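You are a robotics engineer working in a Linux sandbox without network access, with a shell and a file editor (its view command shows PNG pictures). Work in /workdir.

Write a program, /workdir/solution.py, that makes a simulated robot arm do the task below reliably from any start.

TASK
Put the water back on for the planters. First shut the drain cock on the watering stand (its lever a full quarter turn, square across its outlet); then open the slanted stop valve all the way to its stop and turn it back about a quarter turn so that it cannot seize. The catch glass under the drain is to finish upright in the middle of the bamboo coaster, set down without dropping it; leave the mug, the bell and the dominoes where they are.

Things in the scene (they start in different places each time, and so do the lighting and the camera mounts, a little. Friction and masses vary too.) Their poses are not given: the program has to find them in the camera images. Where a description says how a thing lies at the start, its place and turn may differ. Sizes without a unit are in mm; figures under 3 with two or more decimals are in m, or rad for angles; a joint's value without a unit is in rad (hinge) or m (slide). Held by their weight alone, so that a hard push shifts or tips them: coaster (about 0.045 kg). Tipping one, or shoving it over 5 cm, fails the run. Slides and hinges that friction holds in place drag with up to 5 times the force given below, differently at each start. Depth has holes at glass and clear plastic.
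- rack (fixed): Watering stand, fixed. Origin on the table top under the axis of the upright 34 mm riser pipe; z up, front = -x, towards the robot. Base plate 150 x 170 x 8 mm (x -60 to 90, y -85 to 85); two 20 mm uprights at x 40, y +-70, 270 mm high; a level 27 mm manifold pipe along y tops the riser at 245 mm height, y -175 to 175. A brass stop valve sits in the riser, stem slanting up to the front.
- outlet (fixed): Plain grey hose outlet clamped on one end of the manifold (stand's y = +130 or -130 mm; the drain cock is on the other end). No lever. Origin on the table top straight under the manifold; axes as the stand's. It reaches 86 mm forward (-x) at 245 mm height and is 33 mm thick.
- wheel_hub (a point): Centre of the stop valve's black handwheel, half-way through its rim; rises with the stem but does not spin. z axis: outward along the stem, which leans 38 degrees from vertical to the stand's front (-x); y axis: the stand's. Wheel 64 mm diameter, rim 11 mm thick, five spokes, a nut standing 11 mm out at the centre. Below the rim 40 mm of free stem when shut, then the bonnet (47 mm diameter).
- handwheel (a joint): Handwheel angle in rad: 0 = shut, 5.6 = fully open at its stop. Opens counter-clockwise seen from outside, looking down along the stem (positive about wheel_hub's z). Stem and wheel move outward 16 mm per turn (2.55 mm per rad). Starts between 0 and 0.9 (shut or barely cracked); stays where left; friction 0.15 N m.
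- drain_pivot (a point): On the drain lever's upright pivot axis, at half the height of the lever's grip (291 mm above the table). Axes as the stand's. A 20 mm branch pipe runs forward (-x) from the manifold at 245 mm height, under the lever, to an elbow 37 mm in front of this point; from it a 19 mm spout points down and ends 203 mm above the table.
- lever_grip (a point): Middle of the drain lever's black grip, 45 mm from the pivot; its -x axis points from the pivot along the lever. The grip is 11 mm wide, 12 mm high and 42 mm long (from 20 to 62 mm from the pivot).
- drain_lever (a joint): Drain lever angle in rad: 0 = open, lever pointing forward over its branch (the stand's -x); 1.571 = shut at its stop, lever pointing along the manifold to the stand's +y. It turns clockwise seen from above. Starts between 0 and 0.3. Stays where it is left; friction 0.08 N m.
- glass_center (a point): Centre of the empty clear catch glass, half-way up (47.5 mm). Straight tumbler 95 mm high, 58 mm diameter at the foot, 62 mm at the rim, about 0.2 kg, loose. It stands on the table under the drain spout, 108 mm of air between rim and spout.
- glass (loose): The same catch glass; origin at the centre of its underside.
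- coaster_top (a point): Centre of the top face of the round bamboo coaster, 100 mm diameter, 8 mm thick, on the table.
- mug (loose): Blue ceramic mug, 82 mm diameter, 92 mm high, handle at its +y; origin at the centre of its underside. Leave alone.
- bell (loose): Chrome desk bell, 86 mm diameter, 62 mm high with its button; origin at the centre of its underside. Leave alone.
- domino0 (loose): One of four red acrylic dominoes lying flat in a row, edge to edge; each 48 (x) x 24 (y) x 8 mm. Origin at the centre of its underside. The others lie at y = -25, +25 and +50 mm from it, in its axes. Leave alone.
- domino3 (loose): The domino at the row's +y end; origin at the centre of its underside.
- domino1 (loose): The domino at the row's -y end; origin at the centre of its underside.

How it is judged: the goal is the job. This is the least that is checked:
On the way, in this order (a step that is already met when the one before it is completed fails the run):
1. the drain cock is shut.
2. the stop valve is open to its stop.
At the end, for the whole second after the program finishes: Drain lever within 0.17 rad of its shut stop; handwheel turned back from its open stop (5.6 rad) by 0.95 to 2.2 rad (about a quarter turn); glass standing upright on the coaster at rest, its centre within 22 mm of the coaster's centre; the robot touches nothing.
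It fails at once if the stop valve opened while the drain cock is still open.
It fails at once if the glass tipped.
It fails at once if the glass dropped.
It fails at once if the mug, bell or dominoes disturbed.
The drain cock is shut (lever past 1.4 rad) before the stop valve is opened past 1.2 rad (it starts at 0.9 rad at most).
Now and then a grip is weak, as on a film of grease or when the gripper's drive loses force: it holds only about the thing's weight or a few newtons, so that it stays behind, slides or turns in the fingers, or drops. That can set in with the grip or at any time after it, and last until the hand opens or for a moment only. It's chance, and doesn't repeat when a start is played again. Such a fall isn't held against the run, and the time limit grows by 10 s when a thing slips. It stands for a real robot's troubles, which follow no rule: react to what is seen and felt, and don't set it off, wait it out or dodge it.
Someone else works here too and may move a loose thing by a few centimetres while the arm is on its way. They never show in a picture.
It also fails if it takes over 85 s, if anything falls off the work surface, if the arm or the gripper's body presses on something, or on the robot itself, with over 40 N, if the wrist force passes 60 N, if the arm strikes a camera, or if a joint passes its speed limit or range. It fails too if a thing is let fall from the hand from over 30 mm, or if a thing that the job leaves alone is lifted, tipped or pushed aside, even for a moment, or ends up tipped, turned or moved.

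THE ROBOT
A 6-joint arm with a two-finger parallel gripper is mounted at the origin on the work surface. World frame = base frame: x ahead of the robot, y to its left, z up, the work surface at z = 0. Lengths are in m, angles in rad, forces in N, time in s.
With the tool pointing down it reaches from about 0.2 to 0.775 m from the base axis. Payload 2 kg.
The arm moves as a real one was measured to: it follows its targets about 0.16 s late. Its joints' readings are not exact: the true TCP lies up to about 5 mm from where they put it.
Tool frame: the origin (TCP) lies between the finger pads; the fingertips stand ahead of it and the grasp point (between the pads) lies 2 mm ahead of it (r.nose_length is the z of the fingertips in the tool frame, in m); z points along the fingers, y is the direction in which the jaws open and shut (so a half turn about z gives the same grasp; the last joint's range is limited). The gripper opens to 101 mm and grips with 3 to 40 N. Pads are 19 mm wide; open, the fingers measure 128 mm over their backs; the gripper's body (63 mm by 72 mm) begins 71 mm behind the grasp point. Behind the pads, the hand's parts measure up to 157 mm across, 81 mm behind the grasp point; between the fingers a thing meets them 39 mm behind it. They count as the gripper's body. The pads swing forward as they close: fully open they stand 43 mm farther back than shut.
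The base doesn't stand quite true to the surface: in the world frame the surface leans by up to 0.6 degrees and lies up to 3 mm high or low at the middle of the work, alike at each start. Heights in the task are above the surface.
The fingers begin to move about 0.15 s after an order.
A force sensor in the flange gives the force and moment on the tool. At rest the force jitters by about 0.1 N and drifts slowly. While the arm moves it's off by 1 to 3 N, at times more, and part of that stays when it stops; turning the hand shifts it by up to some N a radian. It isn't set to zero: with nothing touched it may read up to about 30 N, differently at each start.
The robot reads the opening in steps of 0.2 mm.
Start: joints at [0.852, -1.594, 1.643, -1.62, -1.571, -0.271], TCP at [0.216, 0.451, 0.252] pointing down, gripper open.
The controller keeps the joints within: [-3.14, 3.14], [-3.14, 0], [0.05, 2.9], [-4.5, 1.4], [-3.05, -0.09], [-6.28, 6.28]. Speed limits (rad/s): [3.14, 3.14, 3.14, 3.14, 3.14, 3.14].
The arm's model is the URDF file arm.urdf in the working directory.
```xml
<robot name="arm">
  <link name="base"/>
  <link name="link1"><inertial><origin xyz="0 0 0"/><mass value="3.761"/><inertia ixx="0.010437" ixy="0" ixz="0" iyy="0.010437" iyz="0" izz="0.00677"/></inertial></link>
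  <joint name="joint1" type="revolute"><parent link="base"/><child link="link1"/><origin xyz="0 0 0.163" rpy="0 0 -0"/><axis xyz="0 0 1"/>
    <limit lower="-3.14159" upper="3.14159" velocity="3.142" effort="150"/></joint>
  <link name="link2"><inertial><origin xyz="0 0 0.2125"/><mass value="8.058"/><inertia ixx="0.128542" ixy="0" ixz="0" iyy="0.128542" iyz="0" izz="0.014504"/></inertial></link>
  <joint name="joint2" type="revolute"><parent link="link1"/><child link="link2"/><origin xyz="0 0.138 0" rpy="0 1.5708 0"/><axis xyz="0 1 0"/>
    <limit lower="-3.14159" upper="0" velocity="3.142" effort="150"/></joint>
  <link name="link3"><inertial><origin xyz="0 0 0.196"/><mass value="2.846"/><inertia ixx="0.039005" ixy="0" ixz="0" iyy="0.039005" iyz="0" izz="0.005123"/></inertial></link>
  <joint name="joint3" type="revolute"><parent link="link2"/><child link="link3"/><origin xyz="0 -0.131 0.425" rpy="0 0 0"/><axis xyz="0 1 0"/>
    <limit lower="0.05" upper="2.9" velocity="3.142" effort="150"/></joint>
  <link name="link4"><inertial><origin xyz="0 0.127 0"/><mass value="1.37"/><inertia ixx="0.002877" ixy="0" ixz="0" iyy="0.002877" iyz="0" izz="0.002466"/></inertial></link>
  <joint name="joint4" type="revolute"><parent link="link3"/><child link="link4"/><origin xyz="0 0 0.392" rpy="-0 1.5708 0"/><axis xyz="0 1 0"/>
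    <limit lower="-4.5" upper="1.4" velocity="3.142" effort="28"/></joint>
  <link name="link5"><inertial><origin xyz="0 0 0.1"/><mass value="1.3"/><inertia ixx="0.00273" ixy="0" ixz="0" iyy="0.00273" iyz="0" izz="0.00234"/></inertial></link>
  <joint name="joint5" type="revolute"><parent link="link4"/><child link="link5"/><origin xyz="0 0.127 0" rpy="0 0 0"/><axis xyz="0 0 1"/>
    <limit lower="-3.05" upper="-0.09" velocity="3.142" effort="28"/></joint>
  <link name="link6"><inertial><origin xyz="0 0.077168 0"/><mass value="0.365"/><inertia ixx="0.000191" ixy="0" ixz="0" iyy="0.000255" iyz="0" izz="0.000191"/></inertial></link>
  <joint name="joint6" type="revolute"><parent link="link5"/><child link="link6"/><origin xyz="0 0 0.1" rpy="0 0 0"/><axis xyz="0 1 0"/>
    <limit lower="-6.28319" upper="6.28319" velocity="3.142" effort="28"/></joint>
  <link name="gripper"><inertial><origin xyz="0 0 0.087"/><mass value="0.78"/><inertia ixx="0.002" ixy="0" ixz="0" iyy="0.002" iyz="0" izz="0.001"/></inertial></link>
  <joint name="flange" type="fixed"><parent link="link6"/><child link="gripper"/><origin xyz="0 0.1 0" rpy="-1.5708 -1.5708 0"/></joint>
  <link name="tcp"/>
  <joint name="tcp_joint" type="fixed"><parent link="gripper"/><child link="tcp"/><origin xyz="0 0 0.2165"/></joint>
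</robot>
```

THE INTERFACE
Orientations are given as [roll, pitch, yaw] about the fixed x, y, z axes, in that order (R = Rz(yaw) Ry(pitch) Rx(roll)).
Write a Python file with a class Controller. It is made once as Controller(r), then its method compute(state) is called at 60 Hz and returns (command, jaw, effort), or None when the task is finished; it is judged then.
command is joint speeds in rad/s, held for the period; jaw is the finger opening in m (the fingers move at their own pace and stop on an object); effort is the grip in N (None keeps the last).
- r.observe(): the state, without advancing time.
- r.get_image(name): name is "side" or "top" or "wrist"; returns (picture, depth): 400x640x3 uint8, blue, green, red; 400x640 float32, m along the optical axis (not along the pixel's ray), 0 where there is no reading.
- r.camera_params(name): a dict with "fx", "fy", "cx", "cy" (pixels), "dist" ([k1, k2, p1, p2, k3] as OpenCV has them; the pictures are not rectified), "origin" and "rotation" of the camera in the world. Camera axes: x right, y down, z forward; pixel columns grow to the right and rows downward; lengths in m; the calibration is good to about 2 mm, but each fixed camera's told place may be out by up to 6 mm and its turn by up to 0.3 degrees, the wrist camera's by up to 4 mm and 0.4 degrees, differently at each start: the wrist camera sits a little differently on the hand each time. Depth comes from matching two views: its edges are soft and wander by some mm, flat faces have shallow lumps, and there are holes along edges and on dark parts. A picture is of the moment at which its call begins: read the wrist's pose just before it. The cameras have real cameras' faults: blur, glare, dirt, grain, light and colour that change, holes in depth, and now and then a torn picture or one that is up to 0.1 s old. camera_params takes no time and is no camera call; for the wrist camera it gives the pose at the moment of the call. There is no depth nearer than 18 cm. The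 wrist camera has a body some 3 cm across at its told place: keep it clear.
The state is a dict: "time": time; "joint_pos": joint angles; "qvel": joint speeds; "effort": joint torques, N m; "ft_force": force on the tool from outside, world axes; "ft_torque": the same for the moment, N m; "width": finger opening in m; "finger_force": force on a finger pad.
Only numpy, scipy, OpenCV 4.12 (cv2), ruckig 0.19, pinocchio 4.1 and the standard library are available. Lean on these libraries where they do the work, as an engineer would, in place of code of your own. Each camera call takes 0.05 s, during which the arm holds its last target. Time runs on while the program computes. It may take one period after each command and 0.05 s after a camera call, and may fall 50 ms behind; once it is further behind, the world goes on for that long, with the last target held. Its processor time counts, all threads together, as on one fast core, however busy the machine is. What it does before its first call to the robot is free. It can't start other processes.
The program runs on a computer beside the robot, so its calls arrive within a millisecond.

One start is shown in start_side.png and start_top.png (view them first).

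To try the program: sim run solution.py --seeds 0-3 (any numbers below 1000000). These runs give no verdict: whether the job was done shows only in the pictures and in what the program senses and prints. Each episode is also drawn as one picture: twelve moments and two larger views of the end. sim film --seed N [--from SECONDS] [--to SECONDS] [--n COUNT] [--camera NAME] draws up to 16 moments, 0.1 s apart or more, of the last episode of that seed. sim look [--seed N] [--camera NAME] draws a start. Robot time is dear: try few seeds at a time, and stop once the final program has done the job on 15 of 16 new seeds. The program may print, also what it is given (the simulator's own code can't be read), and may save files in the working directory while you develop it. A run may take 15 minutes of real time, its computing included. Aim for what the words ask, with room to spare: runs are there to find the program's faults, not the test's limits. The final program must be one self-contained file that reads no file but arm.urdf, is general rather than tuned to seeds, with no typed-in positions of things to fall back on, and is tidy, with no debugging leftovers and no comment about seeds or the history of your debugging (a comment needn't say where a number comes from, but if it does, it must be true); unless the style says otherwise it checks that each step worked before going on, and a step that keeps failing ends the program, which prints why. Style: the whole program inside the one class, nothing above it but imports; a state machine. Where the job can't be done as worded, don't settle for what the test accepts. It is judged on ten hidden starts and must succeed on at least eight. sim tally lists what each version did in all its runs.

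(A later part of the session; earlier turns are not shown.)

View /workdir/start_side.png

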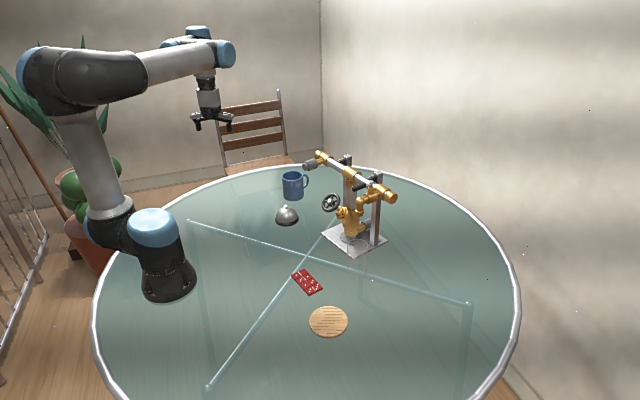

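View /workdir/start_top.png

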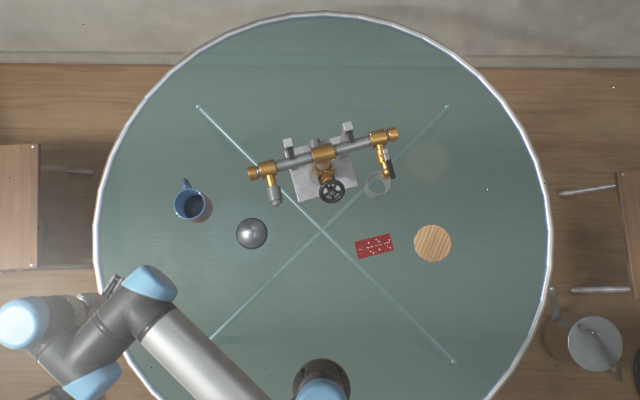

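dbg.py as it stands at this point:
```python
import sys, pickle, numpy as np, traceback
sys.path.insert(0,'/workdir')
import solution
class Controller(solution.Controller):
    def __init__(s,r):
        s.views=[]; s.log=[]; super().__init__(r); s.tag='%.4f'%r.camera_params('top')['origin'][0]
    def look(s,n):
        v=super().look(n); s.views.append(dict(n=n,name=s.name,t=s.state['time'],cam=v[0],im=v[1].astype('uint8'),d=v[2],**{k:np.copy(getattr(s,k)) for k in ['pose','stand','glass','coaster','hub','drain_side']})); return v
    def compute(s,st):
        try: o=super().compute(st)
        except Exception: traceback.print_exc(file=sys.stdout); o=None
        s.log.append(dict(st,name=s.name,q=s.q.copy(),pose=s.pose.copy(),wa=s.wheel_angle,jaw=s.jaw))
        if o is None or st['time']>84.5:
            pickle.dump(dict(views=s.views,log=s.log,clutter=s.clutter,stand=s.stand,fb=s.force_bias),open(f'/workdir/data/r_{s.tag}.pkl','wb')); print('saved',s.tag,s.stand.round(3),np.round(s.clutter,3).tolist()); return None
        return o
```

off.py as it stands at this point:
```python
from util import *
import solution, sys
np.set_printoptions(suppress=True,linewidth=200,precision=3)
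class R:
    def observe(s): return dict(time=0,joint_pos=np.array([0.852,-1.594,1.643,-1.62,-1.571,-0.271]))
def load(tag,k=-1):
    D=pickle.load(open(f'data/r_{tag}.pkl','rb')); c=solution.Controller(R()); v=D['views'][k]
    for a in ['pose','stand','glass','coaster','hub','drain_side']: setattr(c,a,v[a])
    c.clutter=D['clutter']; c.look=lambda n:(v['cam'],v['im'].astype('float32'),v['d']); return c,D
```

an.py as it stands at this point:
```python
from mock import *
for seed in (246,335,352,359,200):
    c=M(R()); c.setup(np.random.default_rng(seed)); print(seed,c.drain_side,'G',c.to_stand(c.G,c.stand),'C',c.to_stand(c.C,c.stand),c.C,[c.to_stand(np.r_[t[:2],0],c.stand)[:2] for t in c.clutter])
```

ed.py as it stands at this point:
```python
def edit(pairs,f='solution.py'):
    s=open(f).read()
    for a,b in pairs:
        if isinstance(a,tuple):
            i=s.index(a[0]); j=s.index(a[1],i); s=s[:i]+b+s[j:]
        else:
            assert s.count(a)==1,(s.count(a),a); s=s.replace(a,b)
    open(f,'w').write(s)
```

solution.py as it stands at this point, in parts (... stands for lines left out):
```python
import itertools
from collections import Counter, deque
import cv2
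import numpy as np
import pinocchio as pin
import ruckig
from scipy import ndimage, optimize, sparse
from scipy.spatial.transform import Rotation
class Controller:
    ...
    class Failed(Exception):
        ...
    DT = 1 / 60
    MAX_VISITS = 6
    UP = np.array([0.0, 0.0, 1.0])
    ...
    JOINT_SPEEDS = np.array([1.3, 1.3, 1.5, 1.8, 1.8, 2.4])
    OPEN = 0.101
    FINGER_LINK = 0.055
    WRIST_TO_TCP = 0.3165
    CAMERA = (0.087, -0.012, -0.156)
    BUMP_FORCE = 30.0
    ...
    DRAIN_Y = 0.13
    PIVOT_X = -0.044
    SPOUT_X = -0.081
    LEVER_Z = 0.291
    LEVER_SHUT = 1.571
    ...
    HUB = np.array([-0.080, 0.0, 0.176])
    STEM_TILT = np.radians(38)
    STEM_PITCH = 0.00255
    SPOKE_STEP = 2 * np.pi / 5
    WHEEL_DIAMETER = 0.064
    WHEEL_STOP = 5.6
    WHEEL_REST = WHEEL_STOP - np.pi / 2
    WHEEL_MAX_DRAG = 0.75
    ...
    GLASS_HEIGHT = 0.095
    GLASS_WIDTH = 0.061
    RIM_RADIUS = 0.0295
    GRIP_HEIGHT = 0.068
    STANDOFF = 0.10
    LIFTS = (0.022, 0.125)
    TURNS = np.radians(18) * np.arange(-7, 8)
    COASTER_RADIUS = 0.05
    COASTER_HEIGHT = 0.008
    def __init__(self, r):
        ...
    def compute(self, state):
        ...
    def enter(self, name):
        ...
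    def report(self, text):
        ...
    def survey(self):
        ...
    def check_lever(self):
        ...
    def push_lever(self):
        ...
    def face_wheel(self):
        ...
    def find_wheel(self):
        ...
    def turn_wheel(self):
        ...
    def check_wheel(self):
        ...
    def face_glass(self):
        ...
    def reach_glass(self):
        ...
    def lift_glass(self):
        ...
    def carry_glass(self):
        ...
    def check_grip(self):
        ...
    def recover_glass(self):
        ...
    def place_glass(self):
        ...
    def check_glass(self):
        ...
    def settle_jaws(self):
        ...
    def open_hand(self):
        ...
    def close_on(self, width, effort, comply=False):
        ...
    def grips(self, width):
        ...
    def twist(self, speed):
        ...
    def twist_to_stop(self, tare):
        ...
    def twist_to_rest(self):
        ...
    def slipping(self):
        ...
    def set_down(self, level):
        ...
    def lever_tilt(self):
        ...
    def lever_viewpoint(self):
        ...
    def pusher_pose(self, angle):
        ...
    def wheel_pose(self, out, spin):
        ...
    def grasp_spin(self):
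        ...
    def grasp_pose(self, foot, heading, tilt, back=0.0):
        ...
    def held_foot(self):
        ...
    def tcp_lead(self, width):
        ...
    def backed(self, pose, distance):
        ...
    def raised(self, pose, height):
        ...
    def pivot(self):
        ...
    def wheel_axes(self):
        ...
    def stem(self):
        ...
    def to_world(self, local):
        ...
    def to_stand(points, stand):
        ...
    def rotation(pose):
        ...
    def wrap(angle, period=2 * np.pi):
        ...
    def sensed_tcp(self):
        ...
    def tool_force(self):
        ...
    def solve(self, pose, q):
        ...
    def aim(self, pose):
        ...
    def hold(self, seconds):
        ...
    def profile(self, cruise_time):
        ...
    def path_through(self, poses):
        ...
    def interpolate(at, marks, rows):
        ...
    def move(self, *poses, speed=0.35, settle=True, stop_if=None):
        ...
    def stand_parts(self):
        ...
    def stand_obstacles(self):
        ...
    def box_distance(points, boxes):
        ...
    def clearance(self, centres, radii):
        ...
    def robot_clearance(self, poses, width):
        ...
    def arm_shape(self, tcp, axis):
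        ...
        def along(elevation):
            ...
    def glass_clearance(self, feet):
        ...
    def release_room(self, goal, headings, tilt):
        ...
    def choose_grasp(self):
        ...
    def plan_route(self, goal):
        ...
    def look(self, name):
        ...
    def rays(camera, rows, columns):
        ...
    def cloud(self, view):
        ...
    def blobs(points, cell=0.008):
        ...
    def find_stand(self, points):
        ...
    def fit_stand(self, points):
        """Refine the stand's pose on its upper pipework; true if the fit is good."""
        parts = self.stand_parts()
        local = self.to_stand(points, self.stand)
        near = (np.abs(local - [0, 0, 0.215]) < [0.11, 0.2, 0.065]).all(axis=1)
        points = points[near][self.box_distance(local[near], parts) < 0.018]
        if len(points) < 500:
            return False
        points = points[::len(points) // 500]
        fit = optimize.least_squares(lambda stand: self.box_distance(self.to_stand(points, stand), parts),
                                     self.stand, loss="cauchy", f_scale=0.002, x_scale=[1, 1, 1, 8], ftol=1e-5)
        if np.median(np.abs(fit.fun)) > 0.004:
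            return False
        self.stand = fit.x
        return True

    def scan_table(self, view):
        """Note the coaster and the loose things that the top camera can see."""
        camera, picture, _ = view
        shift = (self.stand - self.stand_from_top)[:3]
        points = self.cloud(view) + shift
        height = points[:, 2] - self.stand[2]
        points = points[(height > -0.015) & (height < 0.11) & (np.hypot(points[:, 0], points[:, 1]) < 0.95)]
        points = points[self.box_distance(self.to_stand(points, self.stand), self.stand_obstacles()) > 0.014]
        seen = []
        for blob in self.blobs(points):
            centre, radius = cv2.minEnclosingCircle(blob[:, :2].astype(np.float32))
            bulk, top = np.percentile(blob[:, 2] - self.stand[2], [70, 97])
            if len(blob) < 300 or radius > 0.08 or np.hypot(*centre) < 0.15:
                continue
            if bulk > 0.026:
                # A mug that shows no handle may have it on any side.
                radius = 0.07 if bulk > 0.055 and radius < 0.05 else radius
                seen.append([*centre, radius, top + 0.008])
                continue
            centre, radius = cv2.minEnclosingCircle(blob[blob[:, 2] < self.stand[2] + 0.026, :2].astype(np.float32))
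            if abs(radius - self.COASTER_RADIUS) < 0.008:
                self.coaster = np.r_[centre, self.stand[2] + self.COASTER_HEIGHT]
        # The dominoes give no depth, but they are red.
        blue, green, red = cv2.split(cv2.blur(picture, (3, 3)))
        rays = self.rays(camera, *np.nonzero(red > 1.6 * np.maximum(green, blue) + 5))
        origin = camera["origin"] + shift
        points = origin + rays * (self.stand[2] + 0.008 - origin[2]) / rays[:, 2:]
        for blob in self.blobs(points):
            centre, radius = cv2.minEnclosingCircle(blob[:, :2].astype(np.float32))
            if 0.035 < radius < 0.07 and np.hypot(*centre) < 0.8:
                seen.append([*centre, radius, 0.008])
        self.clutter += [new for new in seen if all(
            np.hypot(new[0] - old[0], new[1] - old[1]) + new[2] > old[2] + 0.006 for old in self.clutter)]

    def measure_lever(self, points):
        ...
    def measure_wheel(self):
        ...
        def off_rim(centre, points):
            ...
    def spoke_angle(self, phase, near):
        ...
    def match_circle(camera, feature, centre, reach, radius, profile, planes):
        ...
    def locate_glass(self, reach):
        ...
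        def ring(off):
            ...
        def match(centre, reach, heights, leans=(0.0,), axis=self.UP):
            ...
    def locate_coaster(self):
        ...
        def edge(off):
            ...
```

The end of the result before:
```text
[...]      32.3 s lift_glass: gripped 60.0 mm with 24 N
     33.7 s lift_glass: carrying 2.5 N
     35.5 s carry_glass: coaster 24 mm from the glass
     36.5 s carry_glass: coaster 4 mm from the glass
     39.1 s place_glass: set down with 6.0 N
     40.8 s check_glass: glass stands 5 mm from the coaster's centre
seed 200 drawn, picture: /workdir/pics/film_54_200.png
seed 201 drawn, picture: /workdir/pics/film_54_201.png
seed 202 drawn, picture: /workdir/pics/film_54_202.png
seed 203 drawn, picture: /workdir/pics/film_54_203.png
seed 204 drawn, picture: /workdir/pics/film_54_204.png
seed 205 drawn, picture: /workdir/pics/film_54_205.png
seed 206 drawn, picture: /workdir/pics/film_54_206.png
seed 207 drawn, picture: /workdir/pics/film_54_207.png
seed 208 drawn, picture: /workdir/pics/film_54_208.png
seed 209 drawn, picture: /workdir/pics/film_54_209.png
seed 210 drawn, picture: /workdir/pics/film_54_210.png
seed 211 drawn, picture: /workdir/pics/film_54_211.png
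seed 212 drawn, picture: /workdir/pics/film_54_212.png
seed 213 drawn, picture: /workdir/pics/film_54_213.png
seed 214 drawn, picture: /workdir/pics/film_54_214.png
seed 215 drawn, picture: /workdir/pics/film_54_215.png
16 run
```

```bash
cd /workdir; sim run dbg.py --seeds 208 | tail -4; t=$(ls -t data | head -1); cat > an.py <<'E'
from off import *
I=[]
for k in (1,2,6):
    c,D=load(sys.argv[1],k); v=D['views'][k]; P=c.cloud(c.look('wrist')); s0=c.stand.copy(); ok=c.fit_stand(P); print(s0,ok,c.stand,c.drain_side,c.measure_lever(P),v['pose'])
    I.append(np.hstack([v['im'],hmap(v['cam'],v['d'])]))
v=D['views'][0]; I[1]=np.hstack([v['im'],hmap(v['cam'],v['d'])])
cv2.imwrite('m.png',np.vstack(I))
E
python3 an.py ${t:2:6}; echo $t
```

View /workdir/m.png

```text
      5.1 s check_lever: giving up: still no success after 6 tries
    saved 0.3366 [0.682 0.098 0.029 0.175] [[0.359, -0.126, 0.043, 0.058], [0.454, 0.329, 0.058, 0.099], [0.44, 0.17, 0.051, 0.008]]
seed 208 drawn, picture: /workdir/pics/film_55_208.png
1 run
[ 0.688  0.093 -0.007  0.175] True [0.684 0.1   0.028 0.195] -1 None [ 0.642  0.003  0.353  0.175  0.    -0.   ]
[0.684 0.1   0.028 0.195] False [0.684 0.1   0.028 0.195] -1 None [0.64  0.01  0.388 0.195 0.    0.   ]
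[0.682 0.098 0.029 0.175] False [0.682 0.098 0.029 0.175] -1 None [0.637 0.009 0.389 0.175 0.    0.   ]
r_0.3366.pkl
```

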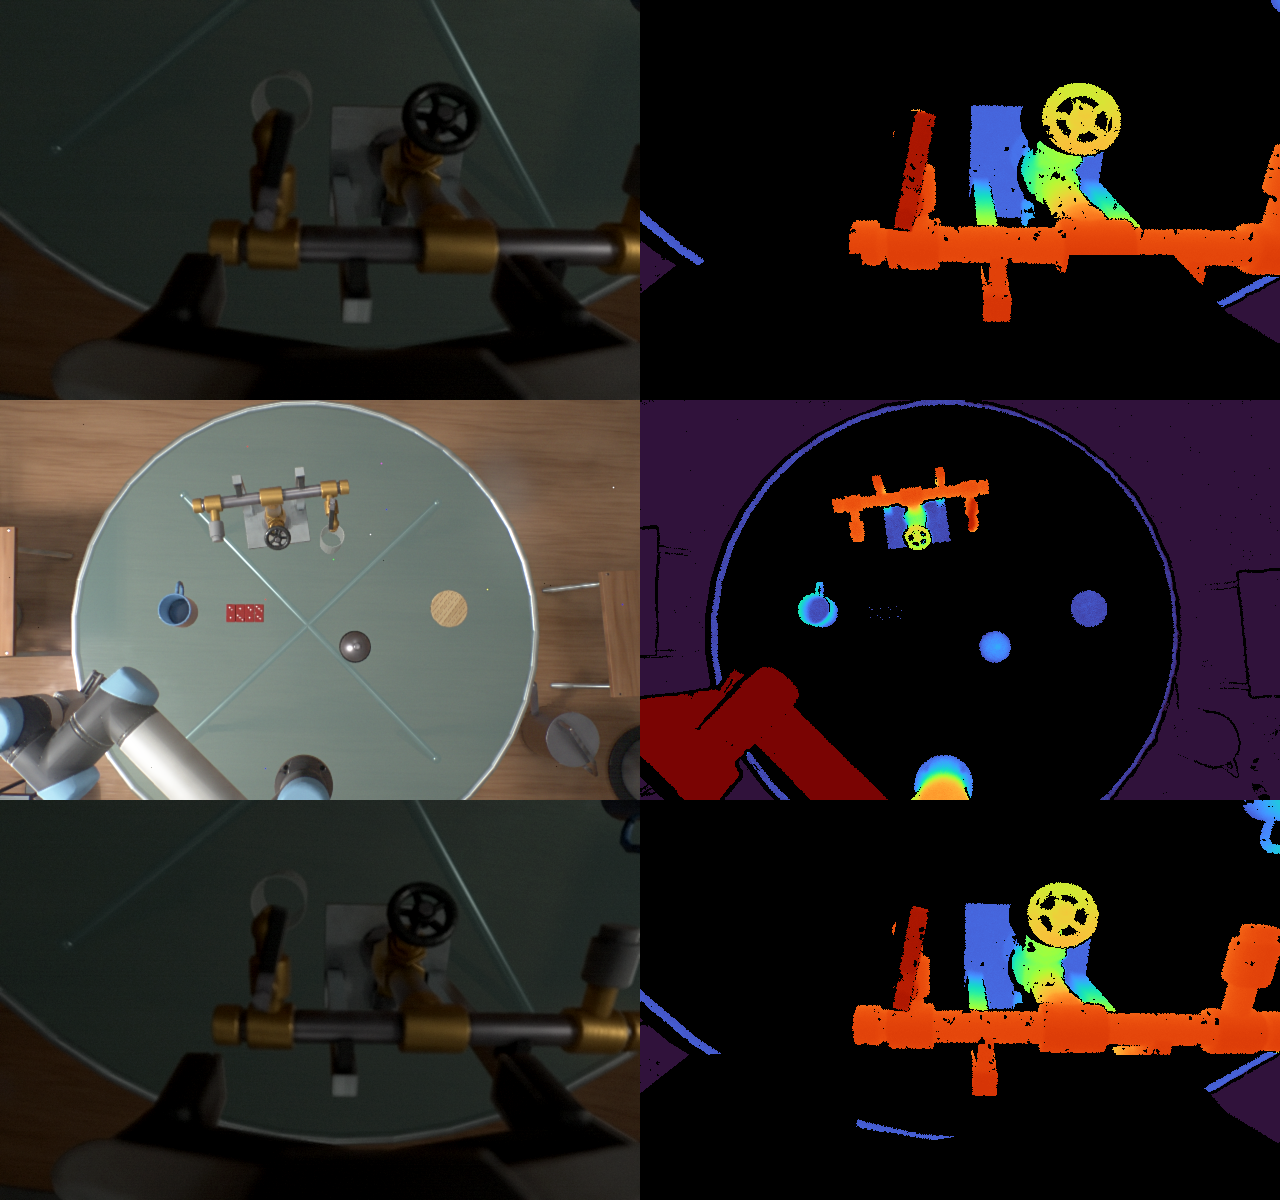

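```bash
cd /workdir; cp solution.py prev.py; python3 - <<'E'
from ed import edit
edit([
(("        fit = optimize.least_squares(lambda stand","    def scan_table"),
'''
        def off_surface(change):
            return self.box_distance(self.to_stand(points, self.stand + change), parts)

        # Small steps, broad tolerance first: the pipes' tops would fit their undersides too.
        change = np.zeros(4)
        for tolerance in (0.008, 0.002):
            fit = optimize.least_squares(off_surface, change, loss="cauchy", f_scale=tolerance,
                                         x_scale=[0.002, 0.002, 0.002, 0.015], ftol=1e-5)
            change = fit.x
        if np.median(np.abs(fit.fun)) > 0.003 or np.abs(change[:3]).max() > 0.025:
            return False
        self.stand = self.stand + change
        return True

'''),
])
E
cat > an.py <<'E'
from off import *
import glob, prev
g=np.random.default_rng(0); bad={'new':0,'old':0}; n=0
for f in sorted(glob.glob('data/r_0*')):
    c,D=load(f[7:-4],0); ok=c.find_stand(c.cloud(c.look('top'))); top=c.stand.copy()
    c,D=load(f[7:-4],1); c.stand=top.copy(); P=c.cloud(c.look('wrist')); ok2=c.fit_stand(P); ref=c.stand.copy(); print(f,ok,ok2,ref-top,ref[2].round(3),c.measure_lever(P))
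    for i in range(25):
        s=ref+g.uniform(-1,1,4)*[.016,.016,.015,.025]; n+=1
        for k,F in [('new',solution.Controller.fit_stand),('old',prev.Controller.fit_stand)]:
            c.stand=s.copy(); o=F(c,P)
            if (not o) or abs(c.stand-ref)[:3].max()>.003: bad[k]+=1; k=='new' and print('   ',o,s-ref,c.stand-ref)
print(bad,n)
E
python3 an.py
```

```text
data/r_0.2950.pkl True True [ 0.003  0.003  0.003 -0.005] 0.003 0.14707977493929275
    False [-0.012  0.007  0.013  0.023] [-0.012  0.007  0.013  0.023]
    False [-0.016  0.012  0.014  0.023] [-0.016  0.012  0.014  0.023]
    False [-0.011  0.015  0.012  0.016] [-0.011  0.015  0.012  0.016]
data/r_0.2982.pkl True True [ 0.005 -0.009  0.008 -0.01 ] 0.005 0.17449238822370483
    False [-0.005 -0.002  0.014  0.003] [-0.005 -0.002  0.014  0.003]
    False [-0.016  0.009  0.014  0.004] [-0.016  0.009  0.014  0.004]
data/r_0.2993.pkl True True [ 0.004  0.004 -0.    -0.003] -0.002 0.03903109368058572
data/r_0.3051.pkl True True [ 0.012  0.003  0.002 -0.01 ] -0.001 0.09675187651478613
    False [-0.015 -0.01   0.013 -0.017] [-0.015 -0.01   0.013 -0.017]
data/r_0.3082.pkl True True [-0.001  0.002  0.001 -0.013] -0.002 0.05954903631769919
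    False [-0.01   0.003  0.014  0.011] [-0.01   0.003  0.014  0.011]
data/r_0.3086.pkl True True [-0.006  0.003  0.003 -0.001] 0.001 0.2236035468509619
    False [-0.013  0.012  0.013 -0.012] [-0.013  0.012  0.013 -0.012]
    False [-0.013 -0.006  0.013 -0.001] [-0.013 -0.006  0.013 -0.001]
data/r_0.3096.pkl True True [-0.004  0.001 -0.001 -0.008] 0.001 0.2411789962227432
    False [-0.007 -0.003  0.014 -0.002] [-0.007 -0.003  0.014 -0.002]
data/r_0.3132.pkl True True [ 0.001  0.002  0.005 -0.005] 0.003 0.14686060093401368
    False [-0.01   0.008  0.011 -0.018] [-0.01   0.008  0.011 -0.018]
    False [-0.015  0.016  0.01  -0.019] [-0.015  0.016  0.01  -0.019]
    False [-0.006 -0.011  0.015  0.021] [-0.006 -0.011  0.015  0.021]
    False [-0.007 -0.004  0.013 -0.007] [-0.007 -0.004  0.013 -0.007]
data/r_0.3157.pkl True True [ 0.    -0.     0.001 -0.   ] 0.001 0.15914523694084218
    False [-0.015  0.01   0.012  0.013] [-0.015  0.01   0.012  0.013]
data/r_0.3178.pkl True True [-0.002 -0.002  0.003 -0.014] 0.004 0.057750376631428985
    False [-0.013 -0.008  0.009  0.017] [-0.013 -0.008  0.009  0.017]
    False [-0.004 -0.015  0.014  0.001] [-0.004 -0.015  0.014  0.001]
data/r_0.3227.pkl True True [-0.001  0.005  0.001 -0.002] 0.003 0.19328165583920817
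    False [-0.011 -0.013  0.014  0.008] [-0.011 -0.013  0.014  0.008]
    False [-0.015 -0.008  0.011 -0.007] [-0.015 -0.008  0.011 -0.007]
data/r_0.3294.pkl True True [ 0.003 -0.004  0.005 -0.007] 0.001 0.05341023408163599
    False [-0.011 -0.014  0.01  -0.005] [-0.011 -0.014  0.01  -0.005]
    False [-0.015 -0.012  0.01   0.009] [-0.015 -0.012  0.01   0.009]
data/r_0.3302.pkl True True [ 0.003  0.005 -0.001 -0.002] 0.002 0.26347676666860964
    False [-0.005 -0.005  0.014 -0.017] [-0.005 -0.005  0.014 -0.017]
    False [-0.005  0.002  0.014  0.014] [-0.005  0.002  0.014  0.014]
data/r_0.3325.pkl True True [-0.006  0.002  0.002 -0.005] 0.004 0.2041642190443635
    False [-0.016 -0.012  0.009 -0.008] [-0.016 -0.012  0.009 -0.008]
    False [-0.013  0.007  0.012  0.02 ] [-0.013  0.007  0.012  0.02 ]
data/r_0.3350.pkl True True [ 0.003 -0.    -0.    -0.003] -0.001 0.09076620873087249
    False [-0.016  0.006  0.015 -0.02 ] [-0.016  0.006  0.015 -0.02 ]
data/r_0.3353.pkl True True [ 0.002  0.005  0.005 -0.007] 0.005 0.004325748023507159
    False [-0.015  0.002  0.009 -0.021] [-0.015  0.002  0.009 -0.021]
    False [-0.011 -0.007  0.015 -0.023] [-0.011 -0.007  0.015 -0.023]
    False [-0.011 -0.008  0.011  0.013] [-0.011 -0.008  0.011  0.013]
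data/r_0.3366.pkl True True [-0.001  0.006  0.011 -0.014] 0.004 0.21129181973764255
    False [-0.015 -0.005  0.01  -0.001] [-0.015 -0.005  0.01  -0.001]
    False [-0.012 -0.009  0.012  0.014] [-0.012 -0.009  0.012  0.014]
    False [-0.01   0.012  0.012  0.013] [-0.01   0.012  0.012  0.013]
{'new': 32, 'old': 93} 425
```

```bash
cd /workdir; python3 - <<'E'
from ed import edit
edit([
(("        # Small steps, broad","        return True\n\n    def scan_table"),
'''        # The pipes' tops would fit their undersides too, so start from the best of a grid.
        starts = np.array([[*shift, 0.0] for shift in itertools.product(np.linspace(-0.016, 0.016, 5), repeat=3)])
        start = min(starts, key=lambda change: np.abs(off_surface(change)).mean())
        fit = optimize.least_squares(lambda step: off_surface(start + step), np.zeros(4), loss="cauchy",
                                     f_scale=0.002, x_scale=[0.002, 0.002, 0.002, 0.015], ftol=1e-5)
        if np.median(np.abs(fit.fun)) > 0.003:
            return False
        self.stand = self.stand + start + fit.x
'''),
])
E
python3 an.py; awk 'length>120' solution.py
```

```text
data/r_0.2950.pkl True True [ 0.003  0.003  0.003 -0.005] 0.003 0.14707934904974324
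data/r_0.2982.pkl True True [ 0.005 -0.009  0.008 -0.01 ] 0.005 0.17450401879925595
data/r_0.2993.pkl True True [ 0.004  0.004 -0.    -0.003] -0.002 0.039032034391286524
data/r_0.3051.pkl True True [ 0.012  0.003  0.002 -0.01 ] -0.001 0.09675185022257728
data/r_0.3082.pkl True True [-0.001  0.002  0.001 -0.013] -0.002 0.05927381212498204
data/r_0.3086.pkl True True [-0.006  0.003  0.003 -0.001] 0.001 0.22360345890200345
data/r_0.3096.pkl True True [-0.004  0.001 -0.001 -0.008] 0.001 0.24057687264187735
data/r_0.3132.pkl True True [ 0.001  0.002  0.005 -0.005] 0.003 0.14684710685114005
data/r_0.3157.pkl True True [ 0.    -0.     0.001 -0.   ] 0.001 0.15914506815889728
data/r_0.3178.pkl True True [-0.002 -0.002  0.003 -0.014] 0.004 0.05775046766950772
data/r_0.3227.pkl True True [-0.001  0.005  0.001 -0.002] 0.003 0.1939791304259187
data/r_0.3294.pkl True True [ 0.003 -0.004  0.005 -0.007] 0.001 0.05340452050975626
data/r_0.3302.pkl True True [ 0.003  0.005 -0.001 -0.002] 0.002 0.2634779828606496
data/r_0.3325.pkl True True [-0.006  0.002  0.002 -0.005] 0.004 0.20415630155096626
data/r_0.3350.pkl True True [ 0.003 -0.    -0.    -0.003] -0.001 0.09076412711018761
data/r_0.3353.pkl True True [ 0.002  0.005  0.005 -0.007] 0.005 0.0043178340421060335
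data/r_0.3366.pkl True True [-0.001  0.006  0.011 -0.013] 0.004 0.21182468412370714
{'new': 0, 'old': 94} 425
```

```bash
cd /workdir; sed -i 's/np.median(np.abs(fit.fun)) > 0.003:/np.median(np.abs(fit.fun)) > 0.0035:/' solution.py; sim run solution.py --seeds 300-315 > final2.txt; grep -v -e "find_wheel: wheel at" -e "gripped 62.[69] mm with 4" -e printed: -e "lever at 0" -e "sweep ended with 1" -e "carrying [12]" -e "place_glass: set down with [56]" -e "mm with [23][0-9] N" -e drawn final2.txt | cut -c1-200 | sed 's/(forces smoothed.*limit)//'; sim tally
```

```text
seed 300: ran (45.44 s, 0.59 s of it while the program computed)
  peaks : {'wrist_N': 20.15, 'joint_speed': 0.76}; upsets: ['coaster was moved 15 mm at 36.6 s']
     10.3 s check_lever: lever at 1.59 rad
     21.6 s turn_wheel: stop felt at 5.61 rad
     25.0 s check_wheel: wheel at 4.04 rad (4.02 by the stem's rise)
     38.9 s carry_glass: coaster 15 mm from the glass
     43.8 s check_glass: glass stands 7 mm from the coaster's centre
seed 301: ran (56.47 s, 0.7 s of it while the program computed)
  peaks : {'wrist_N': 25.69, 'joint_speed': 0.76}; upsets: ['coaster was moved 23 mm at 47.5 s']
     10.2 s check_lever: lever at 1.56 rad
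     21.7 s turn_wheel: stop felt at 5.61 rad
     25.2 s check_wheel: wheel at 4.04 rad (4.01 by the stem's rise)
     32.4 s lift_glass: gripped 59.3 mm with 13 N
     35.1 s recover_glass: letting go for a new grip
     38.5 s recover_glass: set down with 1.3 N
     50.3 s carry_glass: coaster 24 mm from the glass
     51.4 s carry_glass: coaster 2 mm from the glass
     54.9 s check_glass: glass stands 3 mm from the coaster's centre
seed 302: ran (43.68 s, 0.53 s of it while the program computed)
  peaks : {'wrist_N': 22.11, 'joint_speed': 0.76}; upsets: ['coaster was moved 35 mm at 34.8 s']
     10.0 s check_lever: lever at 1.55 rad
     20.7 s turn_wheel: stop felt at 5.61 rad
     24.2 s check_wheel: wheel at 4.04 rad (4.03 by the stem's rise)
     37.3 s carry_glass: coaster 28 mm from the glass
     38.3 s carry_glass: coaster 8 mm from the glass
     42.1 s check_glass: glass stands 3 mm from the coaster's centre
seed 303: ran (45.53 s, 0.46 s of it while the program computed)
  peaks : {'wrist_N': 22.3, 'joint_speed': 0.76}
     10.7 s check_lever: lever at 1.57 rad
     21.9 s turn_wheel: stop felt at 5.61 rad
     25.4 s check_wheel: wheel at 4.04 rad (4.02 by the stem's rise)
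     39.6 s carry_glass: coaster 5 mm from the glass
     42.2 s place_glass: set down with 8.8 N
     43.9 s check_glass: glass stands 4 mm from the coaster's centre
seed 304: ran (42.33 s, 0.36 s of it while the program computed)
  peaks : {'wrist_N': 21.61, 'joint_speed': 0.76}
     11.0 s check_lever: lever at 1.57 rad
     22.2 s turn_wheel: stop felt at 5.61 rad
     25.6 s check_wheel: wheel at 4.04 rad (4.00 by the stem's rise)
     36.4 s carry_glass: coaster 5 mm from the glass
     40.7 s check_glass: glass stands 1 mm from the coaster's centre
seed 305: ran (54.85 s, 0.48 s of it while the program computed)
  peaks : {'wrist_N': 18.62, 'joint_speed': 0.76}; upsets: ['coaster was moved 32 mm at 15.8 s']
     10.4 s check_lever: lever at 1.55 rad
     21.1 s turn_wheel: stop felt at 5.60 rad
     24.5 s check_wheel: wheel at 4.04 rad (4.03 by the stem's rise)
     32.0 s lift_glass: gripped 59.3 mm with 13 N
     33.4 s lift_glass: carrying 0.8 N
     33.4 s recover_glass: letting go for a new grip
     36.8 s recover_glass: set down with 3.1 N
     49.8 s carry_glass: coaster 1 mm from the glass
     53.2 s check_glass: glass stands 4 mm from the coaster's centre
seed 306: ran (54.98 s, 1.69 s of it while the program computed)
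  peaks : {'wrist_N': 20.9, 'joint_speed': 0.76}; upsets: ['coaster was moved 31 mm at 42.0 s']
     10.7 s check_lever: lever at 1.57 rad
     22.0 s turn_wheel: stop felt at 5.61 rad
     25.4 s check_wheel: wheel at 4.05 rad (4.01 by the stem's rise)
     32.6 s lift_glass: gripped 59.8 mm with 5 N
     32.6 s recover_glass: letting go for a new grip
     33.8 s recover_glass: set down with 1.6 N
     44.8 s carry_glass: coaster 34 mm from the glass
     46.0 s carry_glass: coaster 4 mm from the glass
     50.5 s check_glass: glass not seen
     52.0 s check_glass: glass not seen
     53.4 s check_glass: glass stands 4 mm from the coaster's centre
seed 307: ran (44.13 s, 0.46 s of it while the program computed)
  peaks : {'wrist_N': 25.87, 'joint_speed': 0.76}
     11.0 s check_lever: lever at 1.57 rad
     22.0 s turn_wheel: stop felt at 5.61 rad
     25.5 s check_wheel: wheel at 4.04 rad (4.03 by the stem's rise)
     39.0 s carry_glass: coaster 2 mm from the glass
     42.5 s check_glass: glass stands 6 mm from the coaster's centre
seed 308: ran (44.33 s, 0.47 s of it while the program computed)
  peaks : {'wrist_N': 17.92, 'joint_speed': 0.76}; upsets: ['coaster was moved 21 mm at 35.5 s']
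     10.5 s check_lever: lever at 1.58 rad
     21.7 s turn_wheel: stop felt at 5.61 rad
     25.1 s check_wheel: wheel at 4.04 rad (4.07 by the stem's rise)
     38.1 s carry_glass: coaster 13 mm from the glass
     42.7 s check_glass: glass stands 3 mm from the coaster's centre
seed 309: ran (42.63 s, 0.42 s of it while the program computed)
  peaks : {'wrist_N': 23.45, 'joint_speed': 0.76}
     10.3 s check_lever: lever at 1.58 rad
     21.5 s turn_wheel: stop felt at 5.61 rad
     24.9 s check_wheel: wheel at 4.03 rad (4.03 by the stem's rise)
     36.9 s carry_glass: coaster 7 mm from the glass
     41.0 s check_glass: glass stands 1 mm from the coaster's centre
seed 310: ran (43.49 s, 0.56 s of it while the program computed)
  peaks : {'wrist_N': 24.48, 'joint_speed': 0.76}
     10.7 s check_lever: lever at 1.58 rad
     21.5 s turn_wheel: stop felt at 5.62 rad
     24.9 s check_wheel: wheel at 4.04 rad (4.05 by the stem's rise)
     38.2 s carry_glass: coaster 5 mm from the glass
     41.9 s check_glass: glass stands 4 mm from the coaster's centre
seed 311: ran (41.02 s, 0.35 s of it while the program computed)
  peaks : {'wrist_N': 18.68, 'joint_speed': 0.76}
     10.2 s check_lever: lever at 1.59 rad
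     21.1 s turn_wheel: stop felt at 5.61 rad
     24.5 s check_wheel: wheel at 4.04 rad (4.00 by the stem's rise)
     35.2 s carry_glass: coaster 4 mm from the glass
     39.4 s check_glass: glass stands 4 mm from the coaster's centre
seed 312: ran (42.19 s, 0.42 s of it while the program computed)
  peaks : {'wrist_N': 23.18, 'joint_speed': 0.76}; upsets: ['coaster was moved 31 mm at 27.8 s']
     10.7 s check_lever: lever at 1.58 rad
     21.4 s turn_wheel: stop felt at 5.61 rad
     24.9 s check_wheel: wheel at 4.04 rad (4.03 by the stem's rise)
     35.1 s carry_glass: coaster 34 mm from the glass
     36.3 s carry_glass: coaster 4 mm from the glass
     40.6 s check_glass: glass stands 7 mm from the coaster's centre
seed 313: ran (45.7 s, 0.6 s of it while the program computed)
  peaks : {'wrist_N': 17.38, 'joint_speed': 0.76}; upsets: ['coaster was moved 16 mm at 36.3 s']
     10.6 s check_lever: lever at 1.58 rad
     21.6 s turn_wheel: stop felt at 5.60 rad
     25.0 s check_wheel: wheel at 4.03 rad (4.01 by the stem's rise)
     39.3 s carry_glass: coaster 11 mm from the glass
     44.1 s check_glass: glass stands 2 mm from the coaster's centre
seed 314: ran (45.16 s, 0.51 s of it while the program computed)
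  peaks : {'wrist_N': 22.86, 'joint_speed': 0.76}; upsets: ['coaster was moved 18 mm at 36.2 s']
     10.4 s check_lever: lever at 1.58 rad
     21.5 s turn_wheel: stop felt at 5.61 rad
     24.9 s check_wheel: wheel at 4.04 rad (4.03 by the stem's rise)
     38.4 s carry_glass: coaster 17 mm from the glass
     39.2 s carry_glass: coaster 1 mm from the glass
     43.6 s check_glass: glass stands 1 mm from the coaster's centre
seed 315: ran (44.65 s, 0.6 s of it while the program computed)
  peaks : {'wrist_N': 22.0, 'joint_speed': 0.76}
      9.5 s check_lever: lever at 1.55 rad
     20.5 s turn_wheel: stop felt at 5.62 rad
     23.9 s check_wheel: wheel at 4.05 rad (4.06 by the stem's rise)
     38.4 s carry_glass: coaster 3 mm from the glass
     43.0 s check_glass: glass stands 6 mm from the coaster's centre
16 run
version 1, probe.py: 4 runs, on seeds 0-3; peak wrist force 0 N, highest fall 0 mm, largest shift of a thing to be left alone 0 mm
version 2, probe.py: 2 runs, on seeds 0-1; peak wrist force 1 N, highest fall 0 mm, largest shift of a thing to be left alone 0 mm
version 3, dbg.py: 20 runs, on seeds 0-14,101,208; peak wrist force 43 N, highest fall 0 mm, largest shift of a thing to be left alone 0 mm
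version 4, inj.py: 3 runs, on seeds 7,10,12; peak wrist force 27 N, highest fall 6 mm, largest shift of a thing to be left alone 0 mm
version 5, solution.py: 8 runs, on seeds 100-107; peak wrist force 43 N, highest fall 0 mm, largest shift of a thing to be left alone 0 mm
version 6, solution.py: 2 runs, on seeds 101,103; peak wrist force 24 N, highest fall 0 mm, largest shift of a thing to be left alone 0 mm
version 7, solution.py: 16 runs, on seeds 200-215; peak wrist force 26 N, highest fall 0 mm, largest shift of a thing to be left alone 0 mm
version 8, solution.py as it stands: 16 runs, on seeds 300-315; peak wrist force 26 N, highest fall 0 mm, largest shift of a thing to be left alone 0 mm
```

```bash
cd /workdir; python3 -c "
import cv2,numpy as np,glob,re
F=re.findall(r'picture: (\S+)',open('final2.txt').read()); I=[]
for f in F:
    im=cv2.imread(f)[675:]; t=np.hstack([im[:330,130:470],im[60:390,680:1120]]); t=cv2.resize(t,None,fx=.8,fy=.8); cv2.putText(t,f[-7:-4],(5,255),0,.7,(0,0,255),2); I.append(t)
I+=[I[0]*0]*2
cv2.imwrite('m.png',np.vstack([np.hstack(I[i:i+3]) for i in range(0,18,3)]))"; sim film --seed 301 --from 32 --to 39.5 --n 12 --camera wrist; grep -A14 "seed 301: ran" final2.txt | tail -6
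```

View /workdir/m.png

```text
picture: /workdir/pics/part_1_301.png
     25.2 s check_wheel: wheel at 4.04 rad (4.01 by the stem's rise)
     32.4 s lift_glass: gripped 59.3 mm with 13 N
     33.8 s lift_glass: carrying 1.2 N
     35.1 s recover_glass: letting go for a new grip
     38.5 s recover_glass: set down with 1.3 N
     44.3 s lift_glass: gripped 59.3 mm with 28 N
```

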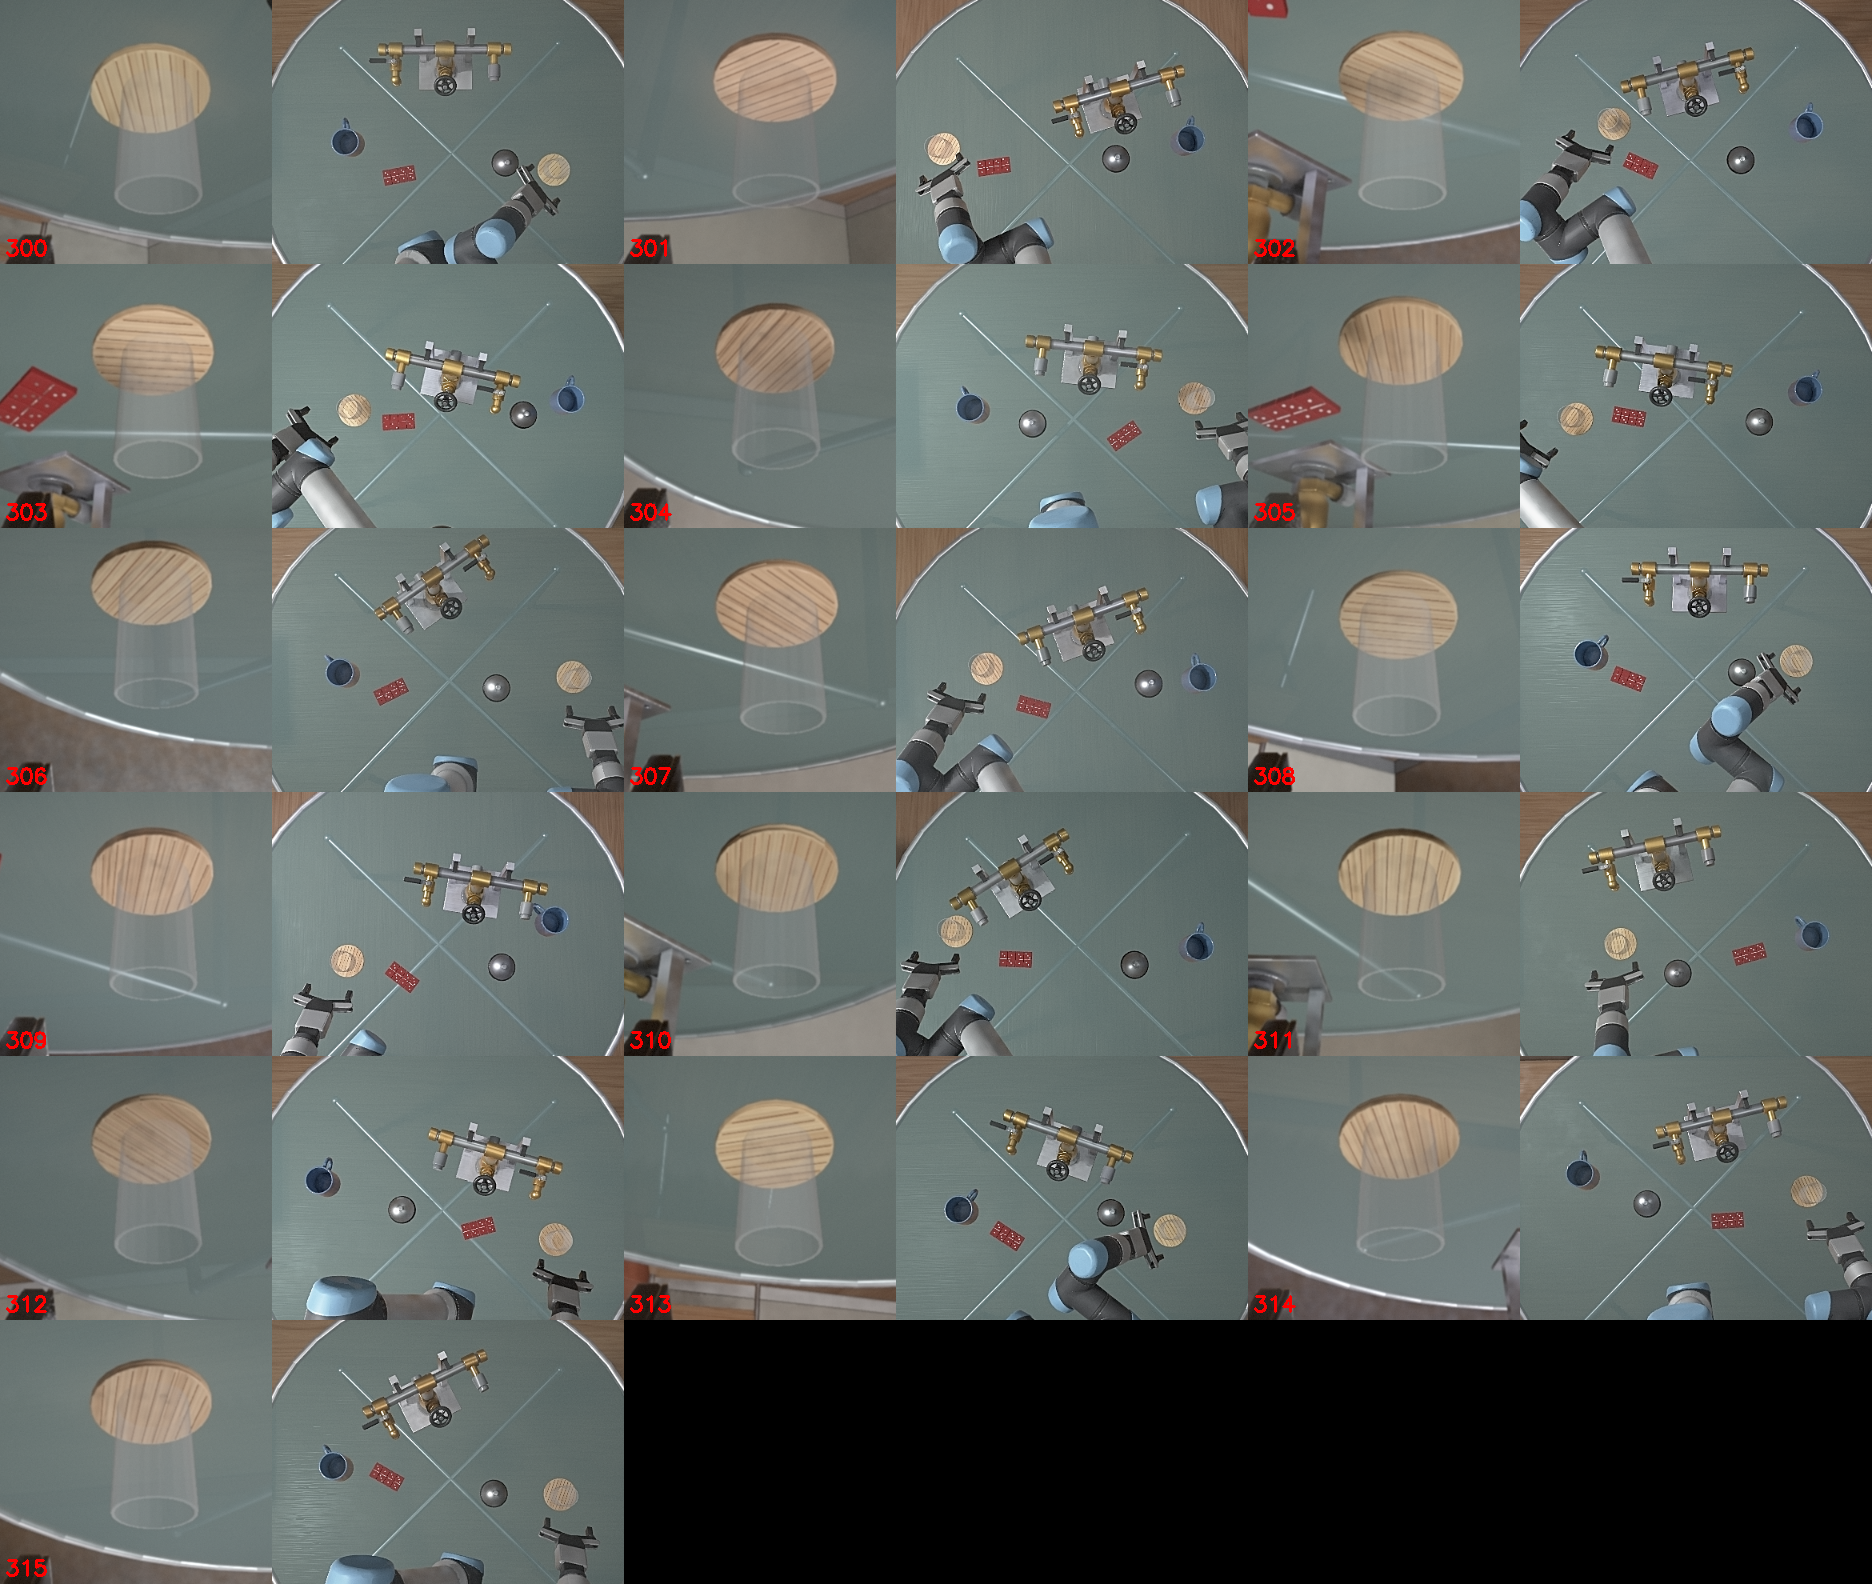

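```bash
cd /workdir; mkdir -p scratch; mv an.py an2.py dbg.py ed.py inj.py lg.py mock.py off.py prev.py probe.py reach.py show.py util.py m.png m2.png final*.txt data scratch/; rm -rf __pycache__; ls; grep -c "coaster was moved" scratch/final2.txt; grep -n -i -e seed -e debug -e "open(" solution.py; sim tally | tail -1
```

```text
arm.urdf
pics
scratch
solution.py
start_side.png
start_top.png
9
version 8, solution.py as it stands: 16 runs, on seeds 300-315; peak wrist force 26 N, highest fall 0 mm, largest shift of a thing to be left alone 0 mm
```

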